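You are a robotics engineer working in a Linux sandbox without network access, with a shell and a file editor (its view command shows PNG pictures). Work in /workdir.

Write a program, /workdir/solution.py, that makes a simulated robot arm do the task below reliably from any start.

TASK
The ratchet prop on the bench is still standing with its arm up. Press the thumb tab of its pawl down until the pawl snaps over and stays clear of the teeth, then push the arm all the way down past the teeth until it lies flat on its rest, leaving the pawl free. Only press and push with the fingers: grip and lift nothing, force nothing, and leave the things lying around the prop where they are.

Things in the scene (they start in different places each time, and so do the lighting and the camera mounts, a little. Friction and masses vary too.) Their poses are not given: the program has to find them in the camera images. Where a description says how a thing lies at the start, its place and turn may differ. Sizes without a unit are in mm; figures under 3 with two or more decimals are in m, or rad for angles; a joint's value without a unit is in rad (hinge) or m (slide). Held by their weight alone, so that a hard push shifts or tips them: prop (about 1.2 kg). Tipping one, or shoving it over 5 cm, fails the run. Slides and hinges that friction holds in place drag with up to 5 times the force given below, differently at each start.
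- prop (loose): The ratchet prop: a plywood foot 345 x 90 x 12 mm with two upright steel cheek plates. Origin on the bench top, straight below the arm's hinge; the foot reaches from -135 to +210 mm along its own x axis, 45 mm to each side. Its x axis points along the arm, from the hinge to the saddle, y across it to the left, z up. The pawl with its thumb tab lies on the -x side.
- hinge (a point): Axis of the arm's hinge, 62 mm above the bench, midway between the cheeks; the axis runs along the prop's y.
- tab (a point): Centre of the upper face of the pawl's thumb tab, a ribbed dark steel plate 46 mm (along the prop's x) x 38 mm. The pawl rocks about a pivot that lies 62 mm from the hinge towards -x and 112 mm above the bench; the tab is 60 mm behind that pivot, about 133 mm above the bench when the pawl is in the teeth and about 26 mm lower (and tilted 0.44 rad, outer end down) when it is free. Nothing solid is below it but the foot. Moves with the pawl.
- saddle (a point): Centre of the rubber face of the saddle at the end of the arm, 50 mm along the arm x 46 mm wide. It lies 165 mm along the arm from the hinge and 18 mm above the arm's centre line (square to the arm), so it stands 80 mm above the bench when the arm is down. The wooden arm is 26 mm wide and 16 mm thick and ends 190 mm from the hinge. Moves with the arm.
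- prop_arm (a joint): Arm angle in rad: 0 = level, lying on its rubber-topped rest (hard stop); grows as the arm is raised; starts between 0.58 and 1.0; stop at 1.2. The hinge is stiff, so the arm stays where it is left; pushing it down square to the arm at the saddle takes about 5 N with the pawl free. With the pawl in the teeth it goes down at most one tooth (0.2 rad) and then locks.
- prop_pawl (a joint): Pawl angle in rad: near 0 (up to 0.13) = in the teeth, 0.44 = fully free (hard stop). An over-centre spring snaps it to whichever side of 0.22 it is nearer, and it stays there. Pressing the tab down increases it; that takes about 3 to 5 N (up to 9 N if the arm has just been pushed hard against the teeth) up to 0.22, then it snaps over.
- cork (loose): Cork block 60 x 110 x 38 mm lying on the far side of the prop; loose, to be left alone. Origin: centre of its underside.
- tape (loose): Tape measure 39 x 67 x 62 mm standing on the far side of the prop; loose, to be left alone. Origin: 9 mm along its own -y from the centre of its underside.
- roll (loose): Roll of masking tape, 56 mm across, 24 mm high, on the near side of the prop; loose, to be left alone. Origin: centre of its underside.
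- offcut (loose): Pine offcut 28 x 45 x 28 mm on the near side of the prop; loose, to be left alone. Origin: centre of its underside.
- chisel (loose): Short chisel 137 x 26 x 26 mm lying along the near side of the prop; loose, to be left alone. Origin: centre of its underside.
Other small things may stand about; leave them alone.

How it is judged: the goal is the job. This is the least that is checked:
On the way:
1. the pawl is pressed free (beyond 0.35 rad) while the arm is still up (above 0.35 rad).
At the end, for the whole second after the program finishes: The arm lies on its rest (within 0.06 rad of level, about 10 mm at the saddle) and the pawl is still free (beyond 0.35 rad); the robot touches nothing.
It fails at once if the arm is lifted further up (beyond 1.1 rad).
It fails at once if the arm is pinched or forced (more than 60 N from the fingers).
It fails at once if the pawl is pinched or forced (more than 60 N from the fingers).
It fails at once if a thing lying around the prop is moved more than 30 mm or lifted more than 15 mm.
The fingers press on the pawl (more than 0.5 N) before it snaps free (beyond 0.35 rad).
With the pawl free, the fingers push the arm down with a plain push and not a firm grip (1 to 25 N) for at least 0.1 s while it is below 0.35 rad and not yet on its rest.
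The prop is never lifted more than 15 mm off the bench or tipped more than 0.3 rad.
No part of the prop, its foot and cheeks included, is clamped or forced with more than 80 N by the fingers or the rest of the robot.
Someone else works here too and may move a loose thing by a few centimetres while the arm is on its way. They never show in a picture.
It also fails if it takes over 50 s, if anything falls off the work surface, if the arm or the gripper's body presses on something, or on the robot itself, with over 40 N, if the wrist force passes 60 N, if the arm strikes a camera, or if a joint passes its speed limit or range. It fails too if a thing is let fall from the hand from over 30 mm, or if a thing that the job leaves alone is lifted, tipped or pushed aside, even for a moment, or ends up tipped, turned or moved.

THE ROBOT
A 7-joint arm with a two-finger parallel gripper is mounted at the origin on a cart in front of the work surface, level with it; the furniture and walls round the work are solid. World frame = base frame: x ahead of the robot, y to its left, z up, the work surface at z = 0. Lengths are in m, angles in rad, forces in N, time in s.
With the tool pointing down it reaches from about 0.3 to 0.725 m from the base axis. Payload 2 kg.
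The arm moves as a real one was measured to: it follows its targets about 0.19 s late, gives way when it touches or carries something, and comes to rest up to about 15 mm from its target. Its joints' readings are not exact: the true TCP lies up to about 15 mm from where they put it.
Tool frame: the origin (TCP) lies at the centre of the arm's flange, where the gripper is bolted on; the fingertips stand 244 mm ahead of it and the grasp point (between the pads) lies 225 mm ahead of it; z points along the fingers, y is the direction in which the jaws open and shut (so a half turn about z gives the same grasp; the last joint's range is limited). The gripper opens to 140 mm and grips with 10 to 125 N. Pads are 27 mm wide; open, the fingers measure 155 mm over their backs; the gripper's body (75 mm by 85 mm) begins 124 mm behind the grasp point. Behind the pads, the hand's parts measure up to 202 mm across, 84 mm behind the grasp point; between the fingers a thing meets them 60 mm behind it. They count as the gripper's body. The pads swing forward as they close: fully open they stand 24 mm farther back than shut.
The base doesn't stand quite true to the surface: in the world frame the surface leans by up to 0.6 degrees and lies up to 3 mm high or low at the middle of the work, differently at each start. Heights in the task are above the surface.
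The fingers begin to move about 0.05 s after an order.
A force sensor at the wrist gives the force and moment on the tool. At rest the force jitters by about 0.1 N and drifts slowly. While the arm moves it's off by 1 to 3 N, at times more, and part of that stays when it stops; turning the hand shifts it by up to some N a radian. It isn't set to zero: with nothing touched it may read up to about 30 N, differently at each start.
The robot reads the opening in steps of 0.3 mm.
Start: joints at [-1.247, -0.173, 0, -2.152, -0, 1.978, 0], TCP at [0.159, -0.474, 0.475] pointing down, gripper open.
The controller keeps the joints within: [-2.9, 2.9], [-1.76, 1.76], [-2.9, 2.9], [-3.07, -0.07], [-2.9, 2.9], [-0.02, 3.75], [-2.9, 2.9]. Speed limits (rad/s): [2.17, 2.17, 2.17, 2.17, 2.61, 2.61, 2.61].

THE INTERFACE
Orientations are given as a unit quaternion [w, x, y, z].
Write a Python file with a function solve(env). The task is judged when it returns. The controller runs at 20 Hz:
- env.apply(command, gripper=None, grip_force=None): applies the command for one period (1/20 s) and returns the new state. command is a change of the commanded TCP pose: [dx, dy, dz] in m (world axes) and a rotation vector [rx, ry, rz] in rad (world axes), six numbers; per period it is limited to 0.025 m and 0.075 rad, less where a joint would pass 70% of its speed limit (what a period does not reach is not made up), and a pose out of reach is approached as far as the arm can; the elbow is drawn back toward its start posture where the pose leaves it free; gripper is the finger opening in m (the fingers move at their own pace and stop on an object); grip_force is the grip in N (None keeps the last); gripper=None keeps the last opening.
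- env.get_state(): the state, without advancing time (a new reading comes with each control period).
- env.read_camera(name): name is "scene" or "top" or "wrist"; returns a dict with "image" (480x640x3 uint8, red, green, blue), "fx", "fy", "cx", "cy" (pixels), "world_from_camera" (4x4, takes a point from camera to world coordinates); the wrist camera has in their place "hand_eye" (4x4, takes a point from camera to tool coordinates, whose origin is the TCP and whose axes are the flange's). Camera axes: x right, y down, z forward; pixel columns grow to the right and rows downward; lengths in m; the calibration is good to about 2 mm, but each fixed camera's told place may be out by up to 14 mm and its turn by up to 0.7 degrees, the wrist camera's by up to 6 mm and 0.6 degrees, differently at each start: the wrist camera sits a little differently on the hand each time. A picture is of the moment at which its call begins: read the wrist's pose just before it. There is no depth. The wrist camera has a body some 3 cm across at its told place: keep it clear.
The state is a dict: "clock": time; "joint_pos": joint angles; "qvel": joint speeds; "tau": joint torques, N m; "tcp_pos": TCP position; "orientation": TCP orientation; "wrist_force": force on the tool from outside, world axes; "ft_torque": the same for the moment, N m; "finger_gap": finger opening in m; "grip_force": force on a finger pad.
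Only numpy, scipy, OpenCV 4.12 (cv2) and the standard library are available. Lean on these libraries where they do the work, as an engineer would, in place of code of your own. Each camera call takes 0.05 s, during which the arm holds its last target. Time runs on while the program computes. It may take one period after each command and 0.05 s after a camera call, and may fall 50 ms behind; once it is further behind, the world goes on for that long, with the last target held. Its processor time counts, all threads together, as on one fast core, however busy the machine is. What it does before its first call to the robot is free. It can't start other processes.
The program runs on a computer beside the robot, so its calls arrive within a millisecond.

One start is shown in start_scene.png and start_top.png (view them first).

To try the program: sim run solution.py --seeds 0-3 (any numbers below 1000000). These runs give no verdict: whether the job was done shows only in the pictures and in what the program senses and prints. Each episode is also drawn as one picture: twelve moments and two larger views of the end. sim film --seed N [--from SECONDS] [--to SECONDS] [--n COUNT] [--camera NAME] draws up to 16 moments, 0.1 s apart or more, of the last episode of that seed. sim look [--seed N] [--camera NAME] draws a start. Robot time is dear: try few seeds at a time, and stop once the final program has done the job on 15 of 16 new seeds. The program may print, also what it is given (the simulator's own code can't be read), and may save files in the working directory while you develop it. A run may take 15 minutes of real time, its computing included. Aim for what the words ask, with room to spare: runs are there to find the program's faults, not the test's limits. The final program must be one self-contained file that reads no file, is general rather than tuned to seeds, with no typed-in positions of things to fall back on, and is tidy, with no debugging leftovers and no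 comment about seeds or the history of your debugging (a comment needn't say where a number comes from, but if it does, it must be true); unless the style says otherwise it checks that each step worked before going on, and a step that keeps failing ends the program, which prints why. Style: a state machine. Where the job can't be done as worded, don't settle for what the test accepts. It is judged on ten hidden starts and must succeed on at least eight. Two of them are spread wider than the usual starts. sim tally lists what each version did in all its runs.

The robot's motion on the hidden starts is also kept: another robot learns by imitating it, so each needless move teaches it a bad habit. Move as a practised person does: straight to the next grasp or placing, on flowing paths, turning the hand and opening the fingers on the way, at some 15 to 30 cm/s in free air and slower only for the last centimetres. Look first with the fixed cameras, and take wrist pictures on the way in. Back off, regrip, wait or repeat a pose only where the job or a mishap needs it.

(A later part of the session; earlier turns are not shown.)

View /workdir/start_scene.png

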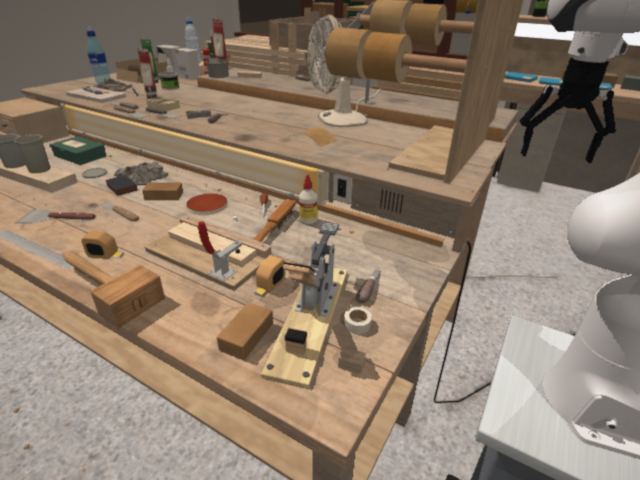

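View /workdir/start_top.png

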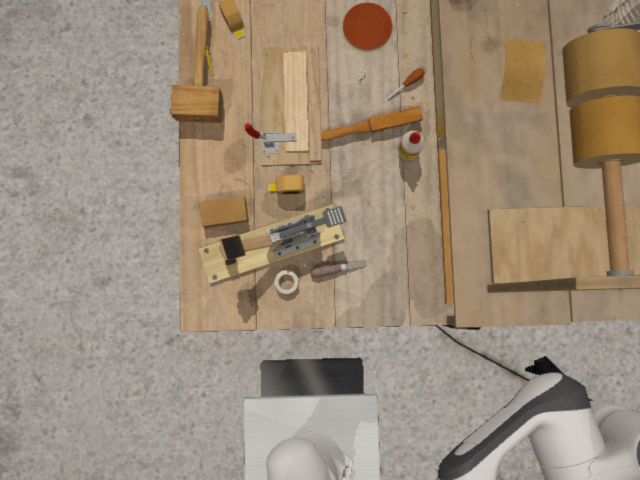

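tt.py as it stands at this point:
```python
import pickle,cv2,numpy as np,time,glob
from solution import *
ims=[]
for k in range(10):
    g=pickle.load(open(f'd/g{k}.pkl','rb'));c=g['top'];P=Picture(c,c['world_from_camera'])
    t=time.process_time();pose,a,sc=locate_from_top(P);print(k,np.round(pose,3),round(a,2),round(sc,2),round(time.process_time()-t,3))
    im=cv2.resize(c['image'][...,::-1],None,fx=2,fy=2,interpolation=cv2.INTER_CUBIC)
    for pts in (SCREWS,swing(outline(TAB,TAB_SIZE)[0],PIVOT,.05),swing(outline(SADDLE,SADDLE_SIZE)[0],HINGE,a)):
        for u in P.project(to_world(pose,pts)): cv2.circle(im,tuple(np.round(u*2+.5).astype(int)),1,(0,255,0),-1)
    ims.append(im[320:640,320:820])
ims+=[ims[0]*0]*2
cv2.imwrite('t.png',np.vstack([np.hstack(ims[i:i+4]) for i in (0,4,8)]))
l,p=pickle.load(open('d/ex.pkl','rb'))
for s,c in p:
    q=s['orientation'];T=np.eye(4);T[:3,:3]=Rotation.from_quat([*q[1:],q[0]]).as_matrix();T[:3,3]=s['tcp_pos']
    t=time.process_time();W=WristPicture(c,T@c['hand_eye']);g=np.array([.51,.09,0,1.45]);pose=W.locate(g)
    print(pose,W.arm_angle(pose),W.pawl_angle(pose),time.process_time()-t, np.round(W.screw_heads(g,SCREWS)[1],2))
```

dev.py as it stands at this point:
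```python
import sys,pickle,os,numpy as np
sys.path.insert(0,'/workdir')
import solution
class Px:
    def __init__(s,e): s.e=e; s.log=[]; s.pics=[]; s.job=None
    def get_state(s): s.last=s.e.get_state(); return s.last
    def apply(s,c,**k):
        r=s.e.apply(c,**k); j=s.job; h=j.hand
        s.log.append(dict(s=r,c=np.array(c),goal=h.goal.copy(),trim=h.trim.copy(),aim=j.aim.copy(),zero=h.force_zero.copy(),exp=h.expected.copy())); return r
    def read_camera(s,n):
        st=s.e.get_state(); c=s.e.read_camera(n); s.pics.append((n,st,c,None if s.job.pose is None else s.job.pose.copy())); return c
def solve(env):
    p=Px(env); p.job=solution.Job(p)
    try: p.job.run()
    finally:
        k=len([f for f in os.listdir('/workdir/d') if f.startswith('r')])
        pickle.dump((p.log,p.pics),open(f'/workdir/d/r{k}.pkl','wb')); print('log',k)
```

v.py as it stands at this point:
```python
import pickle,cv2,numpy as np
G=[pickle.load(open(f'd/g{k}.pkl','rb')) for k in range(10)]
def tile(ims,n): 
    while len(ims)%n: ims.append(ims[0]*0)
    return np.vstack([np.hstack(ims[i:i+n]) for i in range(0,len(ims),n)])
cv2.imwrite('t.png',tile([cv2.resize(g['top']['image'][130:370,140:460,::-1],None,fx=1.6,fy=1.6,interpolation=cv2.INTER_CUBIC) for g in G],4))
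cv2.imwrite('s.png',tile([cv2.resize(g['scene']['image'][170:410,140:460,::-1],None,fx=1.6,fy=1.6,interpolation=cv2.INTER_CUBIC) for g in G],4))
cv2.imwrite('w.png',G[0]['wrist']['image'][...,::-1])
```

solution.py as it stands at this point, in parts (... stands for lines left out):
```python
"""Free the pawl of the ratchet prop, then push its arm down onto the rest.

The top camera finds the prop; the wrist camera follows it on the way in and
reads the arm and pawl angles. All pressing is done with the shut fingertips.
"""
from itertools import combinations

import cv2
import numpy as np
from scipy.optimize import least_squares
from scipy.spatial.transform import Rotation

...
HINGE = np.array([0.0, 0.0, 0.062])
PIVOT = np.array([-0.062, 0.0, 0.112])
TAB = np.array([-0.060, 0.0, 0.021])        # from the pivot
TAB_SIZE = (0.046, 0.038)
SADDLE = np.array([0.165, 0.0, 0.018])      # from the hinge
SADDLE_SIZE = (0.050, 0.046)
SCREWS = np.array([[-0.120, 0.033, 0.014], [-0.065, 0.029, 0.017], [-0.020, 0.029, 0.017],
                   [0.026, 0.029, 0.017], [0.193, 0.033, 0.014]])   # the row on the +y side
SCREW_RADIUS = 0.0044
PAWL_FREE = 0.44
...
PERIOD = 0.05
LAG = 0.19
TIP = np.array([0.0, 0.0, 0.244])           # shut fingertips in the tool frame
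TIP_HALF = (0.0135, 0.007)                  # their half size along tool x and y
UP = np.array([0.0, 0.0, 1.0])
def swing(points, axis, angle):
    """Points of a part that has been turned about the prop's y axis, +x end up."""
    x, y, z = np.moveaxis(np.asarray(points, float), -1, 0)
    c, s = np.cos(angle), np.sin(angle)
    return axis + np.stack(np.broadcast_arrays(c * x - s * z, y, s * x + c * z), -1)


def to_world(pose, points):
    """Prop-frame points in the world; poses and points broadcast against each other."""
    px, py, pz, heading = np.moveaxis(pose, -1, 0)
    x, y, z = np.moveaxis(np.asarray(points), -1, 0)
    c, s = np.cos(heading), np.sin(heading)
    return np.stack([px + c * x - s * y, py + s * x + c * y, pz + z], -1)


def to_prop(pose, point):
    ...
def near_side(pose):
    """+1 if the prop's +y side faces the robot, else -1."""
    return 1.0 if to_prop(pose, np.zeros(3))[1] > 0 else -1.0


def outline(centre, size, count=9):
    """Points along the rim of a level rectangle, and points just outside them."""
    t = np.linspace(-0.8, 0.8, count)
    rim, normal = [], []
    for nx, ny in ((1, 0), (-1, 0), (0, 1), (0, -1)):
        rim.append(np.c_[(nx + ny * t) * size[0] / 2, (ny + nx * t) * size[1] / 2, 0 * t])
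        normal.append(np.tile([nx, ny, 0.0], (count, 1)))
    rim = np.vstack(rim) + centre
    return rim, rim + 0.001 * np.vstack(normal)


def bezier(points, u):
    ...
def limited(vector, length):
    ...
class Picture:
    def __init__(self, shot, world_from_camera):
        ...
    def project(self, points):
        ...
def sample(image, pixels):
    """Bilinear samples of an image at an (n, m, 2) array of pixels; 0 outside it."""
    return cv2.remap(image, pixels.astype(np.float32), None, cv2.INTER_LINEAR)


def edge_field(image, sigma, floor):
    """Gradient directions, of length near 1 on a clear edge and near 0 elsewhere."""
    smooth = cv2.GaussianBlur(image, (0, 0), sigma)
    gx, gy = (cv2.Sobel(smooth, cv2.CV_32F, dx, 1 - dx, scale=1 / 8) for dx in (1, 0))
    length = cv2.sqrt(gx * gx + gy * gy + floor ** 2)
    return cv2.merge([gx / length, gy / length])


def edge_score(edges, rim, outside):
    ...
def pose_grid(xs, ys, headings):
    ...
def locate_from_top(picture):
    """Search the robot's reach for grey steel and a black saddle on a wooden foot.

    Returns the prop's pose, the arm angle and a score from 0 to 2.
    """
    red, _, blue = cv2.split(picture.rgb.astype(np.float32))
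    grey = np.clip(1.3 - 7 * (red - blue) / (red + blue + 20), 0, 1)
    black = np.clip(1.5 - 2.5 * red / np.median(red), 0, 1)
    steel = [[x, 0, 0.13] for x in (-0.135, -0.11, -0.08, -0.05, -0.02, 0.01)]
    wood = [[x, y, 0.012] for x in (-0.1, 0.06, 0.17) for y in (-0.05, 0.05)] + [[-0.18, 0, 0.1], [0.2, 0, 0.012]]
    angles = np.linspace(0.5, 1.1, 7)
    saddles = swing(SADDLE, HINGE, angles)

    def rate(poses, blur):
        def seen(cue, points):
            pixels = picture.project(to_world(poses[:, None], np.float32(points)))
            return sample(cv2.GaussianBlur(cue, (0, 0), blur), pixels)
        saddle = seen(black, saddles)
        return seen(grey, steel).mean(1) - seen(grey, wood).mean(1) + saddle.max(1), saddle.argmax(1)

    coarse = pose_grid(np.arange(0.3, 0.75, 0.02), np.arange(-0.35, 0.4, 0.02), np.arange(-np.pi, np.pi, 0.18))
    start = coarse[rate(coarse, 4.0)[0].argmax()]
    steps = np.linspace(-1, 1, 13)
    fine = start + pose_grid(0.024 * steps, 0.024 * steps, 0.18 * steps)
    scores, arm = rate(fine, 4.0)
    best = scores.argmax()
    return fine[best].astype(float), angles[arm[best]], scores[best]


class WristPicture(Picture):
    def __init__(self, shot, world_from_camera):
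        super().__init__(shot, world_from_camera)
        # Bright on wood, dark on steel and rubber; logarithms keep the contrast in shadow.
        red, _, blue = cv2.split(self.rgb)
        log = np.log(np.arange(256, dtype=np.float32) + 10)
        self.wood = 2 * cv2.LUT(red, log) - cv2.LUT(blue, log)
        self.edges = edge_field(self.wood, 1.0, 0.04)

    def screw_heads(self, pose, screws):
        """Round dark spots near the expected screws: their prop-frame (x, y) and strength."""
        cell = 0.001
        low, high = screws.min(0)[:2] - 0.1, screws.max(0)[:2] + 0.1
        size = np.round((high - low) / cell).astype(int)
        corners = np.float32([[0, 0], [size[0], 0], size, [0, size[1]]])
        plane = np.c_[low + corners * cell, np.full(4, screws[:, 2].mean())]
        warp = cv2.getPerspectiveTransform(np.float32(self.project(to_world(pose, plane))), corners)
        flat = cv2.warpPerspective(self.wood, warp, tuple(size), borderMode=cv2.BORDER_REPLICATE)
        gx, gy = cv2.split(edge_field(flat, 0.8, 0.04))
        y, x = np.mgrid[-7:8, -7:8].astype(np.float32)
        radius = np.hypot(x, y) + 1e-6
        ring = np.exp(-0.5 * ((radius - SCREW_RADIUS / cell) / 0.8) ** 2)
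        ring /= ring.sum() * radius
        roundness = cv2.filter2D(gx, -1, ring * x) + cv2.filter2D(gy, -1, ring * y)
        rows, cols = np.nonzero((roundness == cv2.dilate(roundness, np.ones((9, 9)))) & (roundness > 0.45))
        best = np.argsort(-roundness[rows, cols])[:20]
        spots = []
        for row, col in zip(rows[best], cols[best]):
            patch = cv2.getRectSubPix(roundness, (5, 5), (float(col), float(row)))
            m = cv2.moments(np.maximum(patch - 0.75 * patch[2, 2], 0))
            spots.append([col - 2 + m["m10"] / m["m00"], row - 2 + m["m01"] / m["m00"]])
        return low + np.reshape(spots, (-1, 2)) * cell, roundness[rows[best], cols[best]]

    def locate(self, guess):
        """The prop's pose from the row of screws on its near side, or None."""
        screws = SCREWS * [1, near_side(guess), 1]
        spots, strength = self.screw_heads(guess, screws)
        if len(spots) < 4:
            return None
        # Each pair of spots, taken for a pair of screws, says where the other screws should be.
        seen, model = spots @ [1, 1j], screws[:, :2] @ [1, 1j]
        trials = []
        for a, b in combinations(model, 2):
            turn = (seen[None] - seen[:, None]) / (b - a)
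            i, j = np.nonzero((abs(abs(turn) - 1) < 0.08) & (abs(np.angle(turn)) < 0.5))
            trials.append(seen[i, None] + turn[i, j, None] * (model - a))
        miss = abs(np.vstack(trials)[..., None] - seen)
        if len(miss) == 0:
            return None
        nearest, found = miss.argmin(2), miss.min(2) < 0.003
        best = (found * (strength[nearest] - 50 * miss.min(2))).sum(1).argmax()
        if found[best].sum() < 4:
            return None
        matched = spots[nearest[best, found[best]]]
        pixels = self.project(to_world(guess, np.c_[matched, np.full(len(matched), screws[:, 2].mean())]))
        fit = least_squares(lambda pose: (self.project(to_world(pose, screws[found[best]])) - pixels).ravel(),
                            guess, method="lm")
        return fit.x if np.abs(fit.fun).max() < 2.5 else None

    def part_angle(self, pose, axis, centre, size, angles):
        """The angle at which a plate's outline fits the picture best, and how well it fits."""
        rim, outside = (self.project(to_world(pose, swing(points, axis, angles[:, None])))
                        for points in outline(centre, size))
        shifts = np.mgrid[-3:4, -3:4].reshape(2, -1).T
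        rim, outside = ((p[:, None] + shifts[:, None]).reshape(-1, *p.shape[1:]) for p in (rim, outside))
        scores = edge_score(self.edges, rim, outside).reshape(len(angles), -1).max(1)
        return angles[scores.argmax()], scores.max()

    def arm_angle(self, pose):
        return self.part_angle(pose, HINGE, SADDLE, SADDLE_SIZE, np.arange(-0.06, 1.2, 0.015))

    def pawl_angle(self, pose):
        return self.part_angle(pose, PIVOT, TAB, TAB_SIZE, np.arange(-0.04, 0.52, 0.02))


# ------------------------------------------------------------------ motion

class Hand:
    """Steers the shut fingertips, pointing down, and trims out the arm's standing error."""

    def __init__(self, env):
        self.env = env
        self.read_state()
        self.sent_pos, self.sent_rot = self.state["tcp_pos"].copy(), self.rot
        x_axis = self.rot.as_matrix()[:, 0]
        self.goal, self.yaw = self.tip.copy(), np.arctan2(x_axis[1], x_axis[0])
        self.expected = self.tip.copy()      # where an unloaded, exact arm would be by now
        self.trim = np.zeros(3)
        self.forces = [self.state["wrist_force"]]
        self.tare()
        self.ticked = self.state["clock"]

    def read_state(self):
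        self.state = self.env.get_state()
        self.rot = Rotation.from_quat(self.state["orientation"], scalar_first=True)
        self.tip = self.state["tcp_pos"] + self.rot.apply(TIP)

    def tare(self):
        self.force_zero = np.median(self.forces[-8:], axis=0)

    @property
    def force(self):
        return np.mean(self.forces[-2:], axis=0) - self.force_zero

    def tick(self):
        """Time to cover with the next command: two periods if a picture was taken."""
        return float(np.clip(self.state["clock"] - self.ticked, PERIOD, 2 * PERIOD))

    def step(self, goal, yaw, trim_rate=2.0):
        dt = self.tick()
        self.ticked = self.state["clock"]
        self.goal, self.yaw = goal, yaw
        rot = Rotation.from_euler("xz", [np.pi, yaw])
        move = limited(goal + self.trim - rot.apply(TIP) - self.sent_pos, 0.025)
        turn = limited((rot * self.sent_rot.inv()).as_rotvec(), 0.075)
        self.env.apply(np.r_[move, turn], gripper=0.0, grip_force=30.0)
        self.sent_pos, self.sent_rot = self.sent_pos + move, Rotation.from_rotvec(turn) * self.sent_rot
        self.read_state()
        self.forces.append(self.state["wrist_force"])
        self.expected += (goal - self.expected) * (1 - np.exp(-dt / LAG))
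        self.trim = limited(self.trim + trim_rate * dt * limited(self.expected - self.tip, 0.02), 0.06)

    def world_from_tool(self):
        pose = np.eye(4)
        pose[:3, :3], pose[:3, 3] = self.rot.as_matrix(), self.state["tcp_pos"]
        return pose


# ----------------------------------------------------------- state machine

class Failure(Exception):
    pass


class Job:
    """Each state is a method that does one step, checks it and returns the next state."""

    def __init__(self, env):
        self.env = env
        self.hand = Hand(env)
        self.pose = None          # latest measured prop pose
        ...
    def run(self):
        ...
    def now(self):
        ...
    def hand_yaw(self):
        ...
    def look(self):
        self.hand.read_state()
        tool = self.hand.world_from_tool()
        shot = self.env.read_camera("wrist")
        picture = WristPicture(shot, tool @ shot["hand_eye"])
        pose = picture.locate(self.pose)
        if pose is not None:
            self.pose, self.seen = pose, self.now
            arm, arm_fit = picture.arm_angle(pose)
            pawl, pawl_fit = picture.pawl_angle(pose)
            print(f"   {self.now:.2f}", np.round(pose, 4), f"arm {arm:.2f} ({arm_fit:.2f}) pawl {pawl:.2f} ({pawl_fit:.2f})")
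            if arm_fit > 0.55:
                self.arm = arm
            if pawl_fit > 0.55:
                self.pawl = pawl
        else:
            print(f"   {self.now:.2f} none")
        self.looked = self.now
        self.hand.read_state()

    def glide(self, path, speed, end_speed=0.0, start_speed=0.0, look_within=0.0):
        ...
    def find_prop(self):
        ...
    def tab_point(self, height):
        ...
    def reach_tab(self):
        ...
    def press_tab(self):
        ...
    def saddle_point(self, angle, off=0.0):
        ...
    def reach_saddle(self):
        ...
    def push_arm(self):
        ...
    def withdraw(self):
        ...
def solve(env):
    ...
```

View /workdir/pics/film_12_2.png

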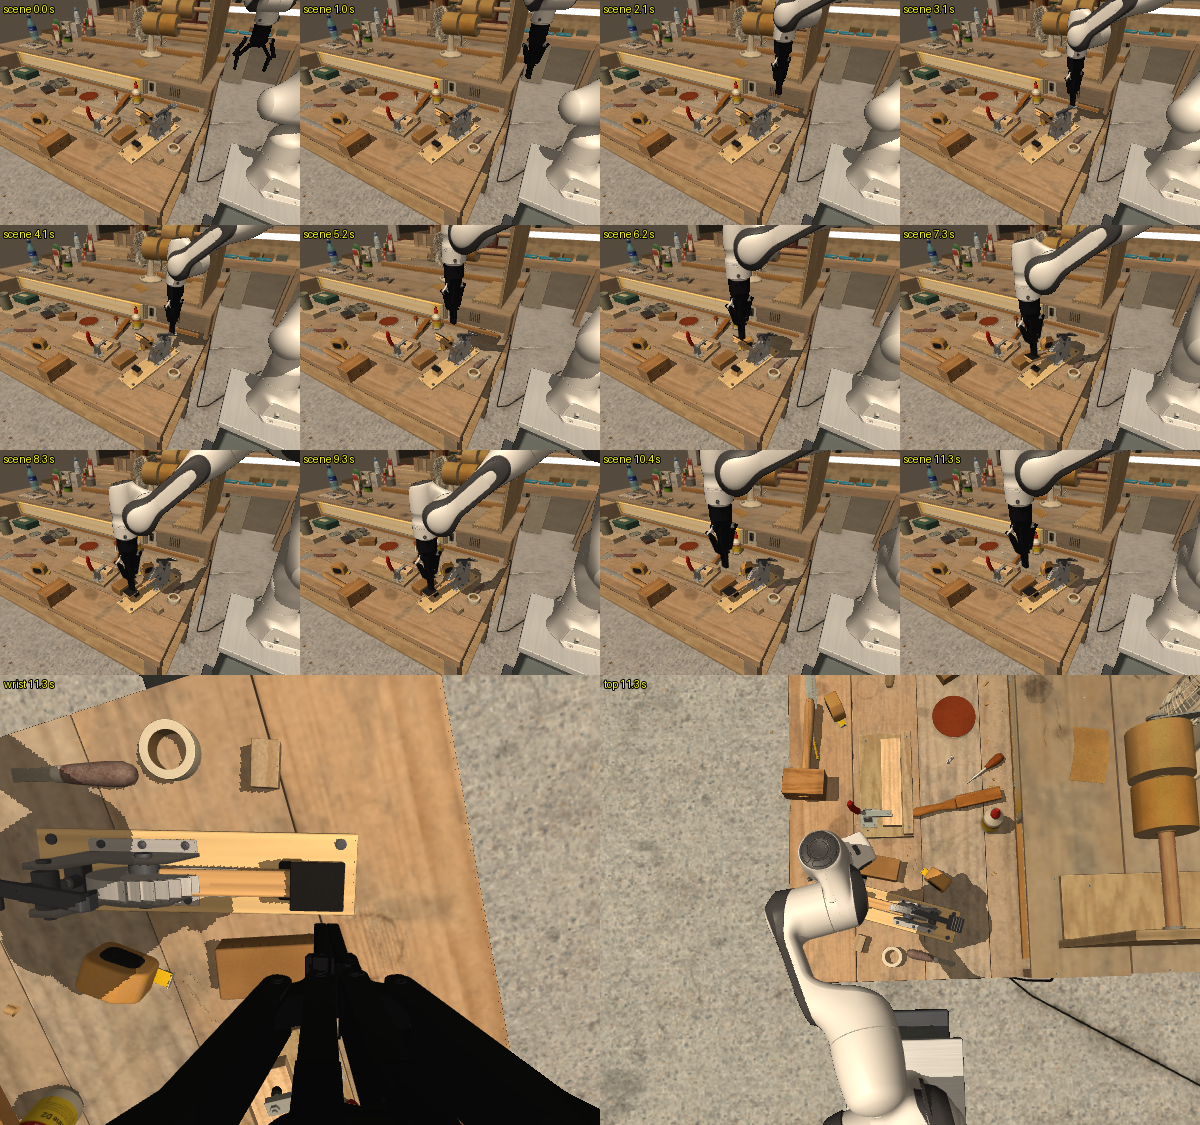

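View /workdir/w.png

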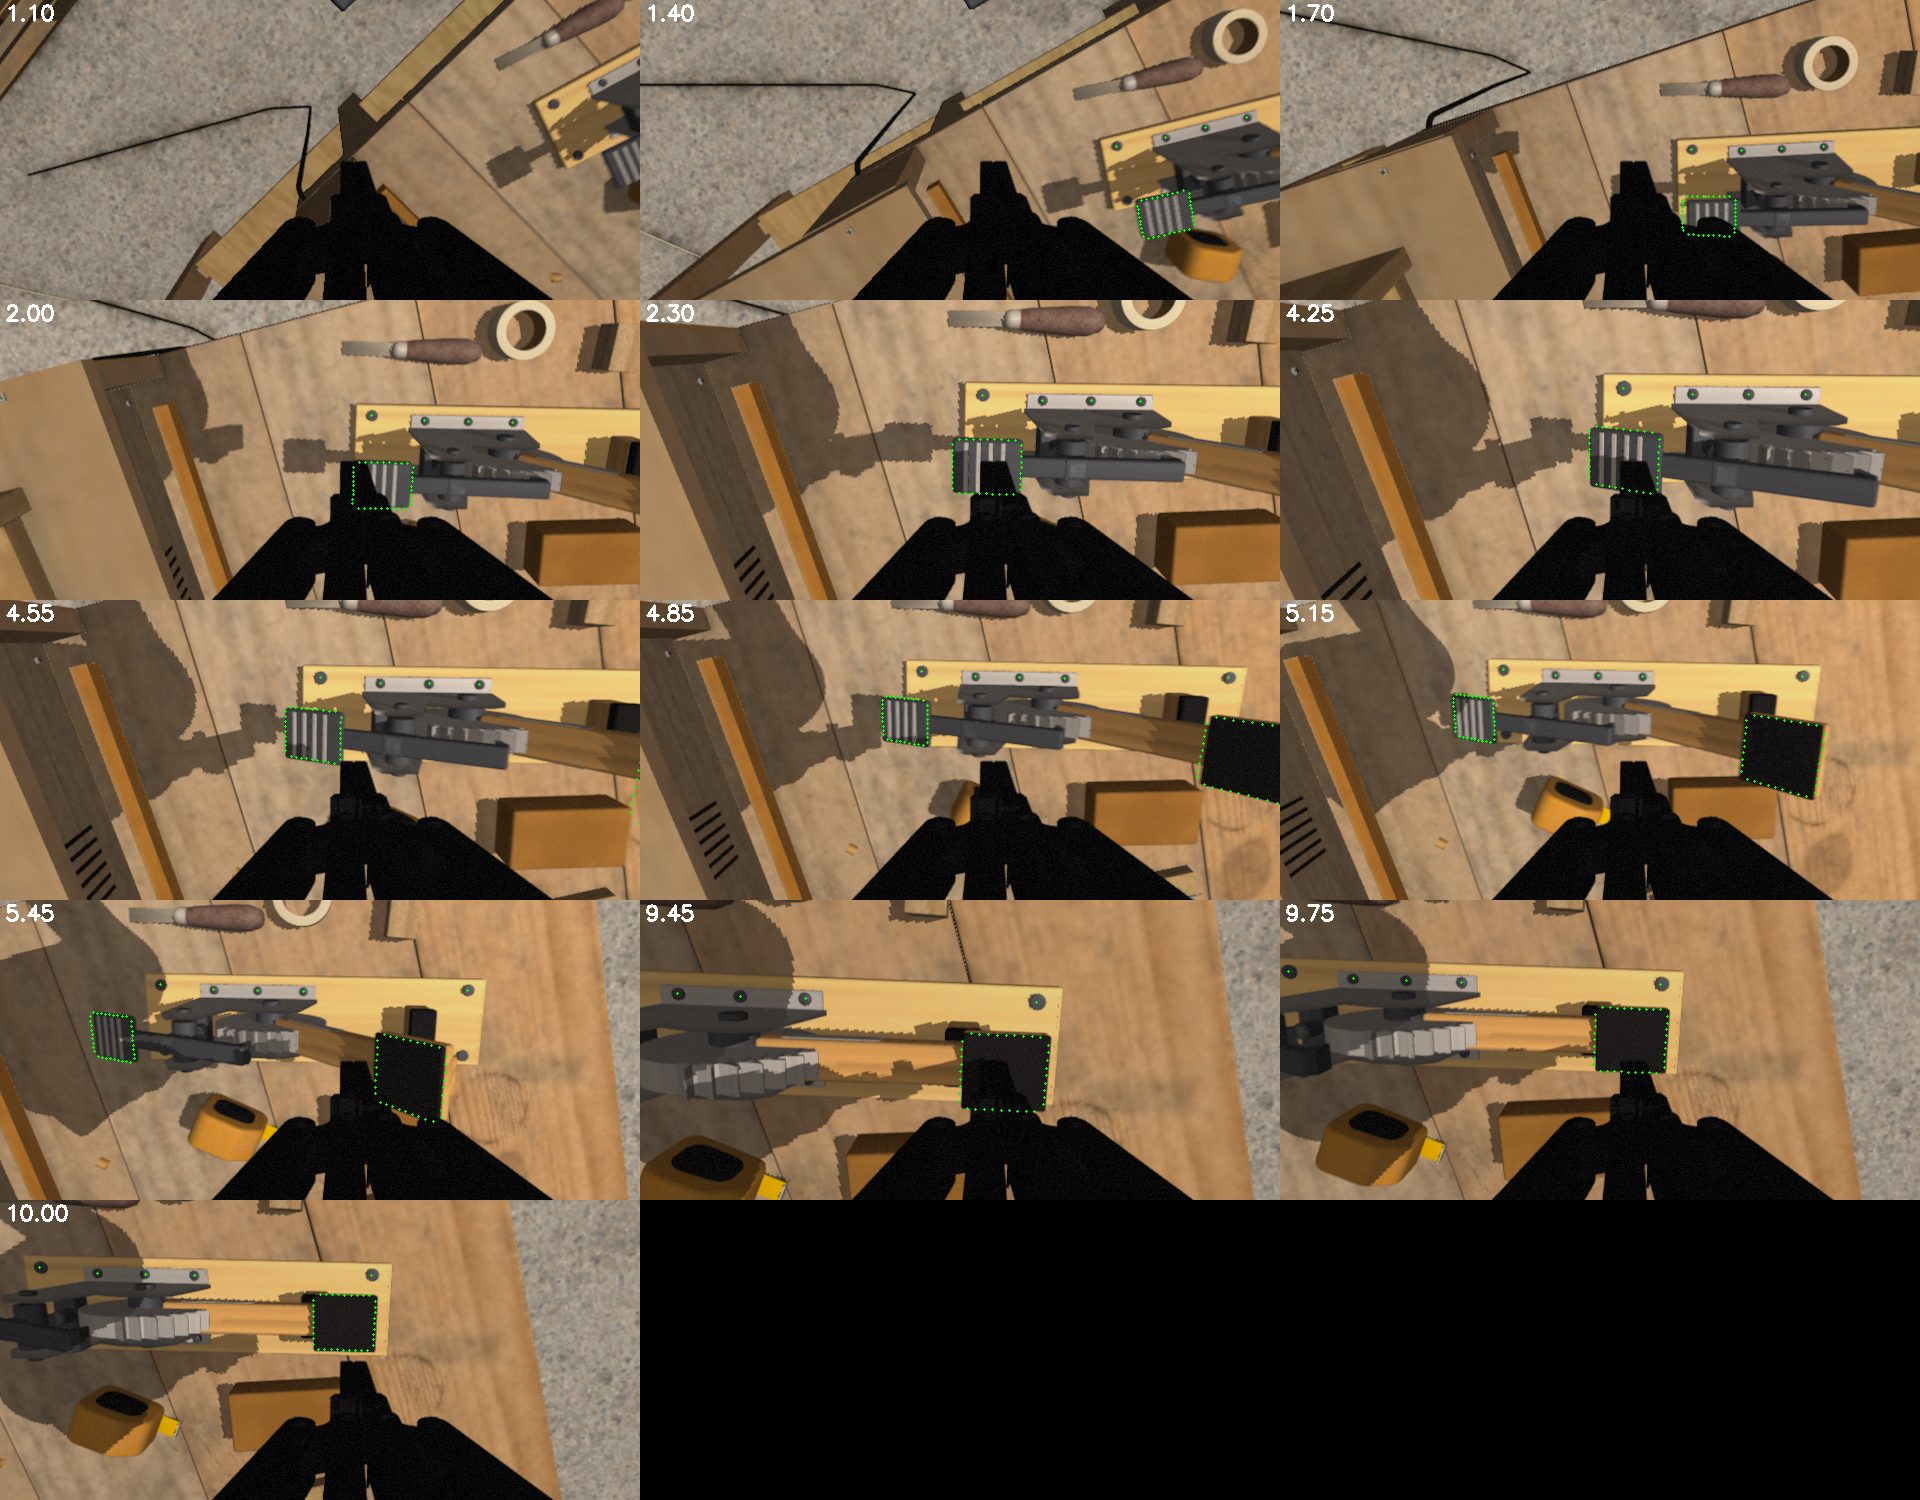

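```bash
cd /workdir; cat > solution.py <<'E'
"""Free the pawl of the ratchet prop, then push its arm down onto the rest.

The top camera finds the prop; the wrist camera follows it on the way in and
reads the arm and pawl angles. All pressing is done with the shut fingertips,
and each press ends when the wrist sensor feels the part reach its stop.
"""
from collections import Counter
from itertools import combinations

import cv2
import numpy as np
from scipy.optimize import least_squares
from scipy.spatial.transform import Rotation

cv2.setNumThreads(1)

# The prop, in its own frame (m). A prop pose is [x, y, z, heading] in the world.
HINGE = np.array([0.0, 0.0, 0.062])
PIVOT = np.array([-0.062, 0.0, 0.112])
TAB = np.array([-0.060, 0.0, 0.021])        # from the pivot
TAB_SIZE = (0.046, 0.038)
SADDLE = np.array([0.165, 0.0, 0.018])      # from the hinge
SADDLE_SIZE = (0.050, 0.046)
SCREWS = np.array([[-0.120, 0.033, 0.014], [-0.065, 0.029, 0.017], [-0.020, 0.029, 0.017],
                   [0.026, 0.029, 0.017], [0.193, 0.033, 0.014]])   # the row on the +y side
SCREW_RADIUS = 0.0044

# The robot.
PERIOD = 0.05
LAG = 0.19
TIP = np.array([0.0, 0.0, 0.244])           # shut fingertips in the tool frame
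TIP_HALF = (0.0135, 0.007)                  # their half size along tool x and y
UP = np.array([0.0, 0.0, 1.0])

# The job.
FREE_SPEED = 0.26         # m/s in free air
TOUCH_SPEED = 0.04        # m/s when about to touch
TAB_HOVER = 0.018         # m above the tab at which the press begins
SADDLE_HOVER = 0.11       # rad above the saddle at which the push begins
PAWL_IS_FREE = 0.33       # rad, as read from a picture
ARM_IS_DOWN = 0.04        # rad, as read from a picture
GOOD_FIT = 0.6            # least edge score at which an outline is believed
TRIES = 3


# ---------------------------------------------------------------- geometry

def swing(points, axis, angle):
    """Points of a part that has been turned about the prop's y axis, +x end up."""
    x, y, z = np.moveaxis(np.asarray(points, float), -1, 0)
    c, s = np.cos(angle), np.sin(angle)
    return axis + np.stack(np.broadcast_arrays(c * x - s * z, y, s * x + c * z), -1)


def to_world(pose, points):
    """Prop-frame points in the world; poses and points broadcast against each other."""
    px, py, pz, heading = np.moveaxis(pose, -1, 0)
    x, y, z = np.moveaxis(np.asarray(points), -1, 0)
    c, s = np.cos(heading), np.sin(heading)
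    return np.stack([px + c * x - s * y, py + s * x + c * y, pz + z], -1)


def to_prop(pose, point):
    return Rotation.from_euler("z", -pose[3]).apply(point - pose[:3])


def near_side(pose):
    """+1 if the prop's +y side faces the robot, else -1."""
    return 1.0 if to_prop(pose, np.zeros(3))[1] > 0 else -1.0


def outline(centre, size, count=9):
    """Points along the rim of a level rectangle, and points just outside them."""
    t = np.linspace(-0.8, 0.8, count)
    rim, normal = [], []
    for nx, ny in ((1, 0), (-1, 0), (0, 1), (0, -1)):
        rim.append(np.c_[(nx + ny * t) * size[0] / 2, (ny + nx * t) * size[1] / 2, 0 * t])
        normal.append(np.tile([nx, ny, 0.0], (count, 1)))
    rim = np.vstack(rim) + centre
    return rim, rim + 0.001 * np.vstack(normal)


def bezier(points, u):
    while len(points) > 1:
        points = (1 - u) * points[:-1] + u * points[1:]
    return points[0]


def limited(vector, length):
    return vector * min(1.0, length / max(np.linalg.norm(vector), 1e-9))


def pose_grid(xs, ys, headings):
    return np.stack(np.meshgrid(xs, ys, [0.0], headings), -1).reshape(-1, 4)


# ------------------------------------------------------------------ vision

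def sample(image, pixels):
    """Bilinear samples of an image at an (n, m, 2) array of pixels; 0 outside it."""
    return cv2.remap(image, pixels.astype(np.float32), None, cv2.INTER_LINEAR)


def edge_field(image, sigma):
    """Gradient directions, of length near 1 on a clear edge and near 0 elsewhere."""
    smooth = cv2.GaussianBlur(image, (0, 0), sigma)
    gx, gy = (cv2.Sobel(smooth, cv2.CV_32F, dx, 1 - dx, scale=1 / 8) for dx in (1, 0))
    length = cv2.sqrt(gx * gx + gy * gy + 0.04 ** 2)
    return cv2.merge([gx / length, gy / length])


class Picture:
    """A camera image with its calibration, and the ways to find the prop's parts in it."""

    def __init__(self, shot, world_from_camera):
        self.K = np.array([[shot["fx"], 0, shot["cx"]], [0, shot["fy"], shot["cy"]], [0, 0, 1]])
        self.place(world_from_camera)
        self.red, _, self.blue = cv2.split(shot["image"].astype(np.float32))
        # Bright on wood, dark on steel and rubber; logarithms keep the contrast in shadow.
        self.wood = 2 * cv2.log(self.red + 10) - cv2.log(self.blue + 10)
        self.edges = edge_field(self.wood, 1.0)

    def place(self, world_from_camera):
        self.P = self.K @ np.linalg.inv(world_from_camera)[:3]

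    def project(self, points):
        q = points @ self.P[:, :3].T + self.P[:, 3]
        return q[..., :2] / q[..., 2:]

    def fit_outline(self, rim, outside, slack):
        """Match (n, m, 3) outlines of a dark shape, each free to slide by slack pixels.

        Returns the index of the best one, its slide and its edge score (at most 1).
        """
        rim = self.project(rim)
        outward = self.project(outside) - rim
        outward /= np.linalg.norm(outward, axis=-1, keepdims=True)
        slides = np.mgrid[-slack:slack + 1, -slack:slack + 1].reshape(2, -1).T
        pixels = rim[:, None] + slides[:, None]
        edges = sample(self.edges, pixels.reshape(-1, *rim.shape[1:])).reshape(pixels.shape)
        scores = np.einsum("nsmk,nmk->ns", edges, outward) / rim.shape[1]
        index, slide = np.unravel_index(scores.argmax(), scores.shape)
        return index, slides[slide], scores.max()

    def part_angle(self, pose, axis, centre, size, angles):
        rim, outside = (to_world(pose, swing(p, axis, angles[:, None])) for p in outline(centre, size))
        index, _, score = self.fit_outline(rim, outside, 3)
        return angles[index], score

    def arm_angle(self, pose):
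        return self.part_angle(pose, HINGE, SADDLE, SADDLE_SIZE, np.arange(-0.06, 1.2, 0.015))

    def pawl_angle(self, pose):
        return self.part_angle(pose, PIVOT, TAB, TAB_SIZE, np.arange(-0.04, 0.52, 0.02))

    def camera_offset(self, world_from_tool, hand_eye):
        """The move of the wrist camera (tool axes) that puts the fingertips where they are seen."""
        t = np.linspace(-1, 1, 7)
        x, y = TIP_HALF
        end = np.c_[-x + 0 * t, 0.7 * y * t, 0 * t]
        sides = [np.c_[-x + 0 * t, s * y + 0 * t, 0.01 * t - 0.014] for s in (-1, 1)]
        rim = TIP + np.vstack([end, *sides])
        outside = rim + 0.001 * np.repeat([[-1, 0, 0], [0, -1, 0], [0, 1, 0]], len(t), axis=0)
        rim, outside = (p[None] @ world_from_tool[:3, :3].T + world_from_tool[:3, 3] for p in (rim, outside))
        _, slide, score = self.fit_outline(rim, outside, 20)
        depth = (TIP - hand_eye[:3, 3]) @ hand_eye[:3, 2]
        return -hand_eye[:3, :2] @ (slide * depth / np.diag(self.K)[:2]), score

    def search_bench(self):
        """Search the robot's reach for grey steel and a dark saddle on a wooden foot.

        Returns the best pose and its score, from 0 to 1.
        """
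        grey = np.clip(1.3 - 7 * (self.red - self.blue) / (self.red + self.blue + 20), 0, 1)
        dark = np.clip(1.6 - 2 * self.red / cv2.blur(self.red, (61, 61)), 0, 1)
        grey, dark = (cv2.GaussianBlur(cue, (0, 0), 4.0) for cue in (grey, dark))
        steel = [[x, 0, 0.13] for x in (-0.135, -0.11, -0.08, -0.05, -0.02, 0.01)]
        wood = [[x, y, 0.012] for x in (-0.1, 0.06, 0.17) for y in (-0.05, 0.05)]
        wood += [[-0.18, 0, 0.1], [0.2, 0, 0.012]]
        saddles = swing(SADDLE, HINGE, np.linspace(0.5, 1.1, 7))

        def best_of(poses):
            on_steel, on_wood, on_saddle = (
                sample(cue, self.project(to_world(np.float32(poses[:, None]), np.float32(points))))
                for cue, points in ((grey, steel), (grey, wood), (dark, saddles)))
            scores = (on_steel.mean(1) - on_wood.mean(1)) * on_saddle.max(1)
            return poses[scores.argmax()], scores.max()

        coarse, _ = best_of(pose_grid(np.arange(0.3, 0.75, 0.02), np.arange(-0.35, 0.4, 0.02),
                                      np.arange(-np.pi, np.pi, 0.18)))
        steps = np.linspace(-1, 1, 13)
        return best_of(coarse + pose_grid(0.024 * steps, 0.024 * steps, 0.18 * steps))

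    def screw_heads(self, pose, screws):
        """Round dark spots near the expected screws: their prop-frame (x, y) and strength."""
        cell = 0.001
        low, high = screws.min(0)[:2] - 0.1, screws.max(0)[:2] + 0.1
        size = np.round((high - low) / cell).astype(int)
        corners = np.float32([[0, 0], [size[0], 0], size, [0, size[1]]])
        plane = np.c_[low + corners * cell, np.full(4, screws[:, 2].mean())]
        warp = cv2.getPerspectiveTransform(np.float32(self.project(to_world(pose, plane))), corners)
        flat = cv2.warpPerspective(self.wood, warp, tuple(size), borderMode=cv2.BORDER_REPLICATE)
        gx, gy = cv2.split(edge_field(flat, 0.8))
        y, x = np.mgrid[-7:8, -7:8].astype(np.float32)
        radius = np.hypot(x, y) + 1e-6
        ring = np.exp(-0.5 * ((radius - SCREW_RADIUS / cell) / 0.8) ** 2)
        ring /= ring.sum() * radius
        roundness = cv2.filter2D(gx, -1, ring * x) + cv2.filter2D(gy, -1, ring * y)
        rows, cols = np.nonzero((roundness == cv2.dilate(roundness, np.ones((9, 9)))) & (roundness > 0.6))
        best = np.argsort(-roundness[rows, cols])[:14]
        spots = []
        for row, col in zip(rows[best], cols[best]):
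            patch = cv2.getRectSubPix(roundness, (5, 5), (float(col), float(row)))
            m = cv2.moments(np.maximum(patch - 0.75 * patch[2, 2], 0))
            spots.append([col - 2 + m["m10"] / m["m00"], row - 2 + m["m01"] / m["m00"]])
        return low + np.reshape(spots, (-1, 2)) * cell, roundness[rows[best], cols[best]]

    def locate(self, guess):
        """The prop's pose from the row of screws on its near side, or None."""
        screws = SCREWS * [1, near_side(guess), 1]
        spots, strength = self.screw_heads(guess, screws)
        # Each pair of spots, taken for a pair of screws, says where the other screws should be.
        seen, model = spots @ [1, 1j], screws[:, :2] @ [1, 1j]
        trials = []
        for a, b in combinations(model, 2):
            turn = (seen[None] - seen[:, None]) / (b - a)
            i, j = np.nonzero((abs(abs(turn) - 1) < 0.08) & (abs(np.angle(turn)) < 0.5))
            trials.append(seen[i, None] + turn[i, j, None] * (model - a))
        miss = abs(np.vstack(trials)[..., None] - seen)
        if miss.size == 0:
            return None
        nearest, found = miss.argmin(2), miss.min(2) < 0.003
        votes = (found * (strength[nearest] - 50 * miss.min(2))).sum(1)
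        best = votes.argmax()
        if votes[best] < 3.1:      # takes at least four clear screws
            return None
        matched = spots[nearest[best, found[best]]]
        pixels = self.project(to_world(guess, np.c_[matched, np.full(len(matched), screws[:, 2].mean())]))
        fit = least_squares(lambda pose: (self.project(to_world(pose, screws[found[best]])) - pixels).ravel(),
                            guess, method="lm")
        return fit.x if np.abs(fit.fun).max() < 2.5 and abs(fit.x[2]) < 0.035 else None


# ------------------------------------------------------------------ motion

class Hand:
    """Steers the shut fingertips, pointing down, and trims out the arm's standing error."""

    def __init__(self, env):
        self.env = env
        self.read_state()
        self.sent_pos, self.sent_rot = self.state["tcp_pos"].copy(), self.rot
        x_axis = self.rot.as_matrix()[:, 0]
        self.goal, self.yaw = self.tip.copy(), np.arctan2(x_axis[1], x_axis[0])
        self.expected = self.tip.copy()      # where an exact arm with the same lag would be
        self.trim = np.zeros(3)
        self.forces = [self.state["wrist_force"]]
        self.force_zero = self.forces[0]
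        self.stepped = self.now

    def read_state(self):
        self.state = self.env.get_state()
        self.now = self.state["clock"]
        self.rot = Rotation.from_quat(self.state["orientation"], scalar_first=True)
        self.tip = self.state["tcp_pos"] + self.rot.apply(TIP)

    def world_from_tool(self):
        pose = np.eye(4)
        pose[:3, :3], pose[:3, 3] = self.rot.as_matrix(), self.state["tcp_pos"]
        return pose

    def tare(self):
        self.force_zero = np.median(self.forces[-8:], axis=0)

    def force(self):
        return np.mean(self.forces[-2:], axis=0) - self.force_zero

    def tick(self):
        """Time to cover with the next command: two periods if a picture was taken."""
        return float(np.clip(self.now - self.stepped, PERIOD, 2 * PERIOD))

    def step(self, goal, yaw, trim_axes=0.0):
        """One period toward the goal; the trim is updated only along the given world axes."""
        dt = self.tick()
        self.stepped, self.goal, self.yaw = self.now, goal, yaw
        rot = Rotation.from_euler("xz", [np.pi, yaw])
        move = limited(goal + self.trim - rot.apply(TIP) - self.sent_pos, 0.025)
        turn = limited((rot * self.sent_rot.inv()).as_rotvec(), 0.075)
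        self.env.apply(np.r_[move, turn], gripper=0.0, grip_force=30.0)
        self.sent_pos, self.sent_rot = self.sent_pos + move, Rotation.from_rotvec(turn) * self.sent_rot
        self.read_state()
        self.forces.append(self.state["wrist_force"])
        self.expected += (goal - self.expected) * (1 - np.exp(-dt / LAG))
        error = limited(self.expected - self.tip, 0.01) * trim_axes
        self.trim = limited(self.trim + 2.5 * dt * error, 0.025)


class Tracker:
    """What the cameras have told of the prop, and a smoothed copy of it to steer by."""

    def __init__(self, env, hand, pose, arm):
        self.env, self.hand = env, hand
        self.pose, self.arm, self.pawl = pose, arm, None
        self.aim, self.aim_arm = pose.copy(), arm
        self.camera_offset, self.offset_fit = np.zeros(3), 0.8
        self.looked = -np.inf
        self.forget()

    def forget(self):
        """A touch may have changed things: nothing counts as seen until it is seen again."""
        self.seen = -np.inf
        self.arm_fit = self.pawl_fit = 0.0

    def is_fresh(self):
        return self.hand.now - self.seen < 0.7

    def smooth(self, dt):
        share = min(1.0, 5 * dt)
        self.aim = self.aim + share * (self.pose - self.aim)
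        self.aim_arm += share * (self.arm - self.aim_arm)

    def look(self):
        """Take a wrist picture, if one is due."""
        hand = self.hand
        if hand.now - self.looked < 0.29:
            return
        hand.read_state()
        self.looked, tool = hand.now, hand.world_from_tool()
        shot = self.env.read_camera("wrist")
        hand_eye = np.array(shot["hand_eye"])
        picture = Picture(shot, tool @ hand_eye)
        if hand.state["finger_gap"] < 0.001 and self.offset_fit < 0.93:
            offset, fit = picture.camera_offset(tool, hand_eye)
            print("   offset", np.round(offset * 1000, 1), round(fit, 2))  #DBG
            if fit > self.offset_fit:
                self.camera_offset, self.offset_fit = offset, fit
        hand_eye[:3, 3] += self.camera_offset
        picture.place(tool @ hand_eye)
        pose = picture.locate(self.pose)
        if pose is not None:
            self.pose, self.seen = pose, hand.now
            arm, arm_fit = picture.arm_angle(pose)
            pawl, pawl_fit = picture.pawl_angle(pose)
            print(f"   {hand.now:.2f}", np.round(pose, 4), f"arm {arm:.2f} ({arm_fit:.2f}) pawl {pawl:.2f} ({pawl_fit:.2f})")  #DBG
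            if arm_fit > max(GOOD_FIT, self.arm_fit):
                self.arm, self.arm_fit = arm, arm_fit
            if pawl_fit > max(GOOD_FIT, self.pawl_fit):
                self.pawl, self.pawl_fit = pawl, pawl_fit
        else: print(f"   {hand.now:.2f} none")  #DBG
        hand.read_state()

    def yaw(self):
        """The hand's turn that lays the jaws along the prop, with the camera on its near side."""
        yaw = self.aim[3] - near_side(self.aim) * np.pi / 2
        return np.arctan2(np.sin(yaw), np.cos(yaw))

    def over_tab(self, height):
        return to_world(self.aim, PIVOT + TAB + [-0.002, 0, height])

    def over_saddle(self, angle, height=0.0):
        """Where the fingertips stand when their leading edge is over the saddle at this arm angle."""
        edge = swing(SADDLE + [0.004, 0, height], HINGE, angle)
        return to_world(self.aim, edge - [TIP_HALF[1], 0, 0])

    def viewpoint(self):
        """A place for the fingertips, clear of the arm, from which tab and saddle both show."""
        return to_world(self.aim, [0.06, 0, 0.21 + 0.07 * max(self.aim_arm, 0.0)])

    def angle_at_tip(self):
        """The angle of an arm whose saddle lies against the fingertips."""
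        x, _, z = to_prop(self.aim, self.hand.tip) + [TIP_HALF[1], 0, 0] - HINGE
        return np.arctan2(z, x) - np.arctan2(SADDLE[2], SADDLE[0])


# ----------------------------------------------------------- state machine

class Job:
    """Each state is a method that does one step, checks it and returns the next state."""

    def __init__(self, env):
        self.env = env
        self.hand = Hand(env)
        self.prop = None
        self.trouble = ""
        # The first move starts sideways, to swing wide of the upright at the back of the bench.
        self.lead_out = np.array([0.05, 0.2, 0.02])
        self.start_speed = 0.0

    def run(self):
        entries = Counter()
        state = self.find_prop
        while state:
            name = state.__name__
            entries[name] += 1
            if entries[name] > TRIES:
                print(f"Giving up at {name}: {self.trouble}")
                return
            print(f"{self.hand.now:5.2f} s  {name}")
            state = state()

    def recover(self, trouble, state):
        print(f"         {trouble}")
        self.trouble = trouble
        return state

    def glide(self, waypoints, end_speed=0.0):
        """Leave along lead_out and follow a Bezier curve, watching the prop on the last stretch.

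        waypoints() gives the curve's remaining control points, which move with the prop.
        """
        hand, prop = self.hand, self.prop
        start, start_yaw = hand.goal, hand.yaw
        us = np.linspace(0, 1, 40)
        u, speed = 0.0, self.start_speed
        while u < 1:
            dt = hand.tick()
            prop.smooth(dt)
            points = np.array([start, start + self.lead_out, *waypoints()])
            curve = bezier(points[:, None], us[:, None])
            lengths = np.r_[0, np.cumsum(np.linalg.norm(np.diff(curve, axis=0), axis=1))]
            done = np.interp(u, us, lengths)
            left = lengths[-1] - done
            speed = min(FREE_SPEED, speed + 0.6 * dt, np.sqrt(end_speed ** 2 + 2 * 0.3 * left))
            done += speed * dt
            u = np.interp(done, lengths, us)
            turned = min(1.0, done / (0.8 * lengths[-1]))
            yaw = start_yaw + (prop.yaw() - start_yaw) * turned ** 2 * (3 - 2 * turned)
            hand.step(bezier(points, u), yaw, trim_axes=float(left < 0.05))
            if left < 0.27 and done > 0.07 and u < 1:
                prop.look()
        self.lead_out, self.start_speed = 0.08 * UP, 0.0

    def let_go(self, lead_out):
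        """Have the next glide unload the fingers briskly along lead_out."""
        self.lead_out, self.start_speed = lead_out, 0.12
        self.prop.forget()

    def find_prop(self):
        shot = self.env.read_camera("top")
        picture = Picture(shot, shot["world_from_camera"])
        pose, score = picture.search_bench()
        if score < 0.15:
            return self.recover("the top camera shows no prop", self.find_prop)
        self.prop = Tracker(self.env, self.hand, pose, picture.arm_angle(pose)[0])
        print("  ", np.round(pose, 3), self.prop.arm, score)  #DBG
        return self.reach_tab

    def reach_tab(self):
        prop = self.prop
        self.glide(lambda: [prop.over_tab(0.15), prop.over_tab(TAB_HOVER)], TOUCH_SPEED)
        if not prop.is_fresh():
            return self.recover("the wrist camera has lost the prop", self.inspect)
        return self.press_tab

    def press_tab(self):
        """Press straight down, over the snap, until the pawl's stop is felt."""
        hand, prop = self.hand, self.prop
        height, deadline = TAB_HOVER, hand.now + 4.0
        while height > -0.06 and hand.now < deadline:
            dt = hand.tick()
            prop.smooth(dt)
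            offset = hand.tip - to_world(prop.pose, PIVOT + TAB)
            clear = offset[2] > 0.015
            if not clear or np.hypot(*offset[:2]) < 0.015:     # wait above a tab that has been moved
                height -= TOUCH_SPEED * dt
            hand.step(prop.over_tab(height), prop.yaw(), trim_axes=(1 - UP) * (offset[2] > 0.005))
            if clear:
                hand.tare()
                prop.look()
            at_stop = offset[2] < -0.008 and hand.force()[2] > 6.5
            if at_stop or offset[2] < -0.038 or hand.force()[2] > 15:
                break
        print("   press end", np.round(offset * 1000, 1), np.round(hand.force(), 1))  #DBG
        self.let_go(0.13 * UP)
        return self.reach_saddle

    def reach_saddle(self):
        """Arch over the pawl to the saddle, checking on the way that the pawl is free."""
        prop = self.prop
        self.glide(lambda: [prop.over_saddle(prop.aim_arm + SADDLE_HOVER, height) for height in (0.085, 0.0)],
                   TOUCH_SPEED)
        self.lead_out = prop.over_saddle(prop.aim_arm, 0.08) - prop.over_saddle(prop.aim_arm)
        if not (prop.is_fresh() and prop.arm_fit and prop.pawl_fit):
            return self.recover("the wrist camera does not show both arm and pawl", self.inspect)
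        if prop.pawl < PAWL_IS_FREE:
            return self.recover("the pawl is still in the teeth", self.reach_tab)
        return self.push_arm

    def push_arm(self):
        """Follow the saddle's arc down until the push rises above the hinge's drag at the rest."""
        hand, prop = self.hand, self.prop
        hand.tare()
        goal, rate = prop.aim_arm + SADDLE_HOVER, TOUCH_SPEED / SADDLE[0]
        pushes, angle = [0.0], goal
        while goal > angle - 0.45 and angle > -0.1:
            dt = hand.tick()
            prop.smooth(dt)
            touching = angle < prop.arm + 0.03
            wanted = np.interp(angle, [0.1, 0.35], [0.2, 0.6]) if touching else TOUCH_SPEED / SADDLE[0]
            rate = min(wanted, rate + 1.5 * dt)
            goal -= rate * dt
            hand.step(prop.over_saddle(goal), prop.yaw())
            angle = prop.angle_at_tip()
            push = hand.force() @ (prop.over_saddle(angle, 1.0) - prop.over_saddle(angle))
            if angle > 0.12:
                pushes.append(push)
            drag = np.median(pushes[-10:]) if prop.arm > 0.25 else self.drag
            if (angle < 0.12 and push > drag + 4) or np.linalg.norm(hand.force()) > 38:
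                break
        self.drag = drag
        print("   push end", round(angle, 3), round(drag, 1), np.round(hand.force(), 1))  #DBG
        self.let_go(prop.over_saddle(angle, 0.09) - prop.over_saddle(angle))
        prop.arm = prop.aim_arm = angle
        return self.inspect

    def inspect(self):
        """Withdraw to where both parts show, and decide from their angles what is left to do."""
        hand, prop = self.hand, self.prop
        prop.forget()
        self.glide(lambda: [prop.viewpoint()])
        deadline = hand.now + 1.0
        while not (prop.arm_fit and prop.pawl_fit and prop.is_fresh()):
            if hand.now > deadline:
                print("Giving up: the wrist camera does not show the prop's arm and pawl")
                return None
            hand.step(hand.goal, hand.yaw)
            prop.look()
        self.lead_out = np.zeros(3)
        if prop.pawl < PAWL_IS_FREE:
            return self.recover("the pawl is in the teeth", self.reach_tab)
        if prop.arm > ARM_IS_DOWN:
            return self.recover("the arm is not on its rest", self.reach_saddle)
        print(f"Done: arm at {prop.arm:.2f} rad, pawl at {prop.pawl:.2f} rad")
        return None


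def solve(env):
    Job(env).run()
E
sed -i 's/        self.start_speed = 0.0$/        self.start_speed = 0.0\n        self.drag = 5.0           # N at the saddle; measured during the push/' solution.py
cat > dev.py <<'E'
import sys,pickle,os,numpy as np
sys.path.insert(0,'/workdir')
import solution
class Px:
    def __init__(s,e): s.e=e; s.log=[]; s.pics=[]; s.job=None
    def get_state(s): return s.e.get_state()
    def apply(s,c,**k):
        r=s.e.apply(c,**k); j=s.job; h=j.hand
        s.log.append(dict(s=r,c=np.array(c),goal=h.goal.copy(),trim=h.trim.copy(),aim=j.prop.aim.copy(),zero=h.force_zero.copy(),exp=h.expected.copy())); return r
    def read_camera(s,n):
        st=s.e.get_state(); c=s.e.read_camera(n); s.pics.append((n,st,c,None if s.job is None or s.job.prop is None else s.job.prop.pose.copy())); return c
def solve(env):
    p=Px(env); p.read_camera('scene'); p.job=solution.Job(p)
    try: p.job.run()
    finally:
        p.read_camera('scene')
        k=len([f for f in os.listdir('/workdir/d') if f.startswith('r')])
        pickle.dump((p.log,p.pics),open(f'/workdir/d/r{k}.pkl','wb')); print('log',k)
E
sed -i 's/WristPicture/Picture/' wv.py
cat > tt.py <<'E'
import pickle,cv2,numpy as np,time,glob
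from solution import *
for k in range(10):
    g=pickle.load(open(f'd/g{k}.pkl','rb'));c=dict(g['top'])
    t=time.process_time();P=Picture(c,c['world_from_camera']);pose,sc=P.search_bench();a=P.arm_angle(pose);t=time.process_time()-t
    im=c['image'].copy();m=np.zeros(im.shape[:2],np.uint8)
    pts=P.project(to_world(pose,np.array([[x,y,z] for x in(-.16,.22) for y in(-.05,.05) for z in (0,.2)])))
    cv2.fillConvexPoly(m,cv2.convexHull(pts.astype(np.int32)),1);c['image']=cv2.inpaint(im,m,3,cv2.INPAINT_TELEA)
    p2,s2=Picture(c,c['world_from_camera']).search_bench()
    print(k,np.round(pose,3),round(sc,2),np.round(a,2),round(t,3),'without prop',np.round(p2,2),round(s2,2))
E
OMP_NUM_THREADS=1 python3 tt.py
```

```text
0 [0.5   0.066 0.    1.088] 0.75 [0.93 0.98] 0.064 without prop [ 0.74  0.31  0.   -1.13] 0.21
1 [ 0.512 -0.034  0.     1.808] 0.73 [0.8  0.97] 0.046 without prop [ 0.72  0.33  0.   -1.1 ] 0.23
2 [ 0.5   -0.018  0.     1.328] 0.72 [0.93 0.98] 0.043 without prop [ 0.72  0.31  0.   -0.92] 0.29
3 [0.524 0.058 0.    1.598] 0.78 [0.63 0.95] 0.042 without prop [ 0.76  0.31  0.   -1.34] 0.24
4 [0.544 0.066 0.    1.778] 0.69 [0.86 0.96] 0.043 without prop [ 0.7   0.3   0.   -0.89] 0.32
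5 [ 0.516 -0.062  0.     1.898] 0.61 [0.8  0.99] 0.044 without prop [ 0.72  0.32  0.   -1.1 ] 0.33
6 [ 0.52  -0.006  0.     1.358] 0.46 [0.99 0.96] 0.043 without prop [ 0.75  0.31  0.   -1.28] 0.27
7 [0.508 0.082 0.    1.028] 0.73 [0.75 0.99] 0.044 without prop [ 0.76  0.32  0.   -1.31] 0.33
8 [0.52  0.014 0.    1.658] 0.67 [0.96 0.97] 0.04 without prop [ 0.74  0.31  0.   -1.1 ] 0.34
9 [0.5   0.074 0.    1.628] 0.7 [0.93 0.98] 0.041 without prop [ 0.76  0.31  0.   -1.34] 0.31
```

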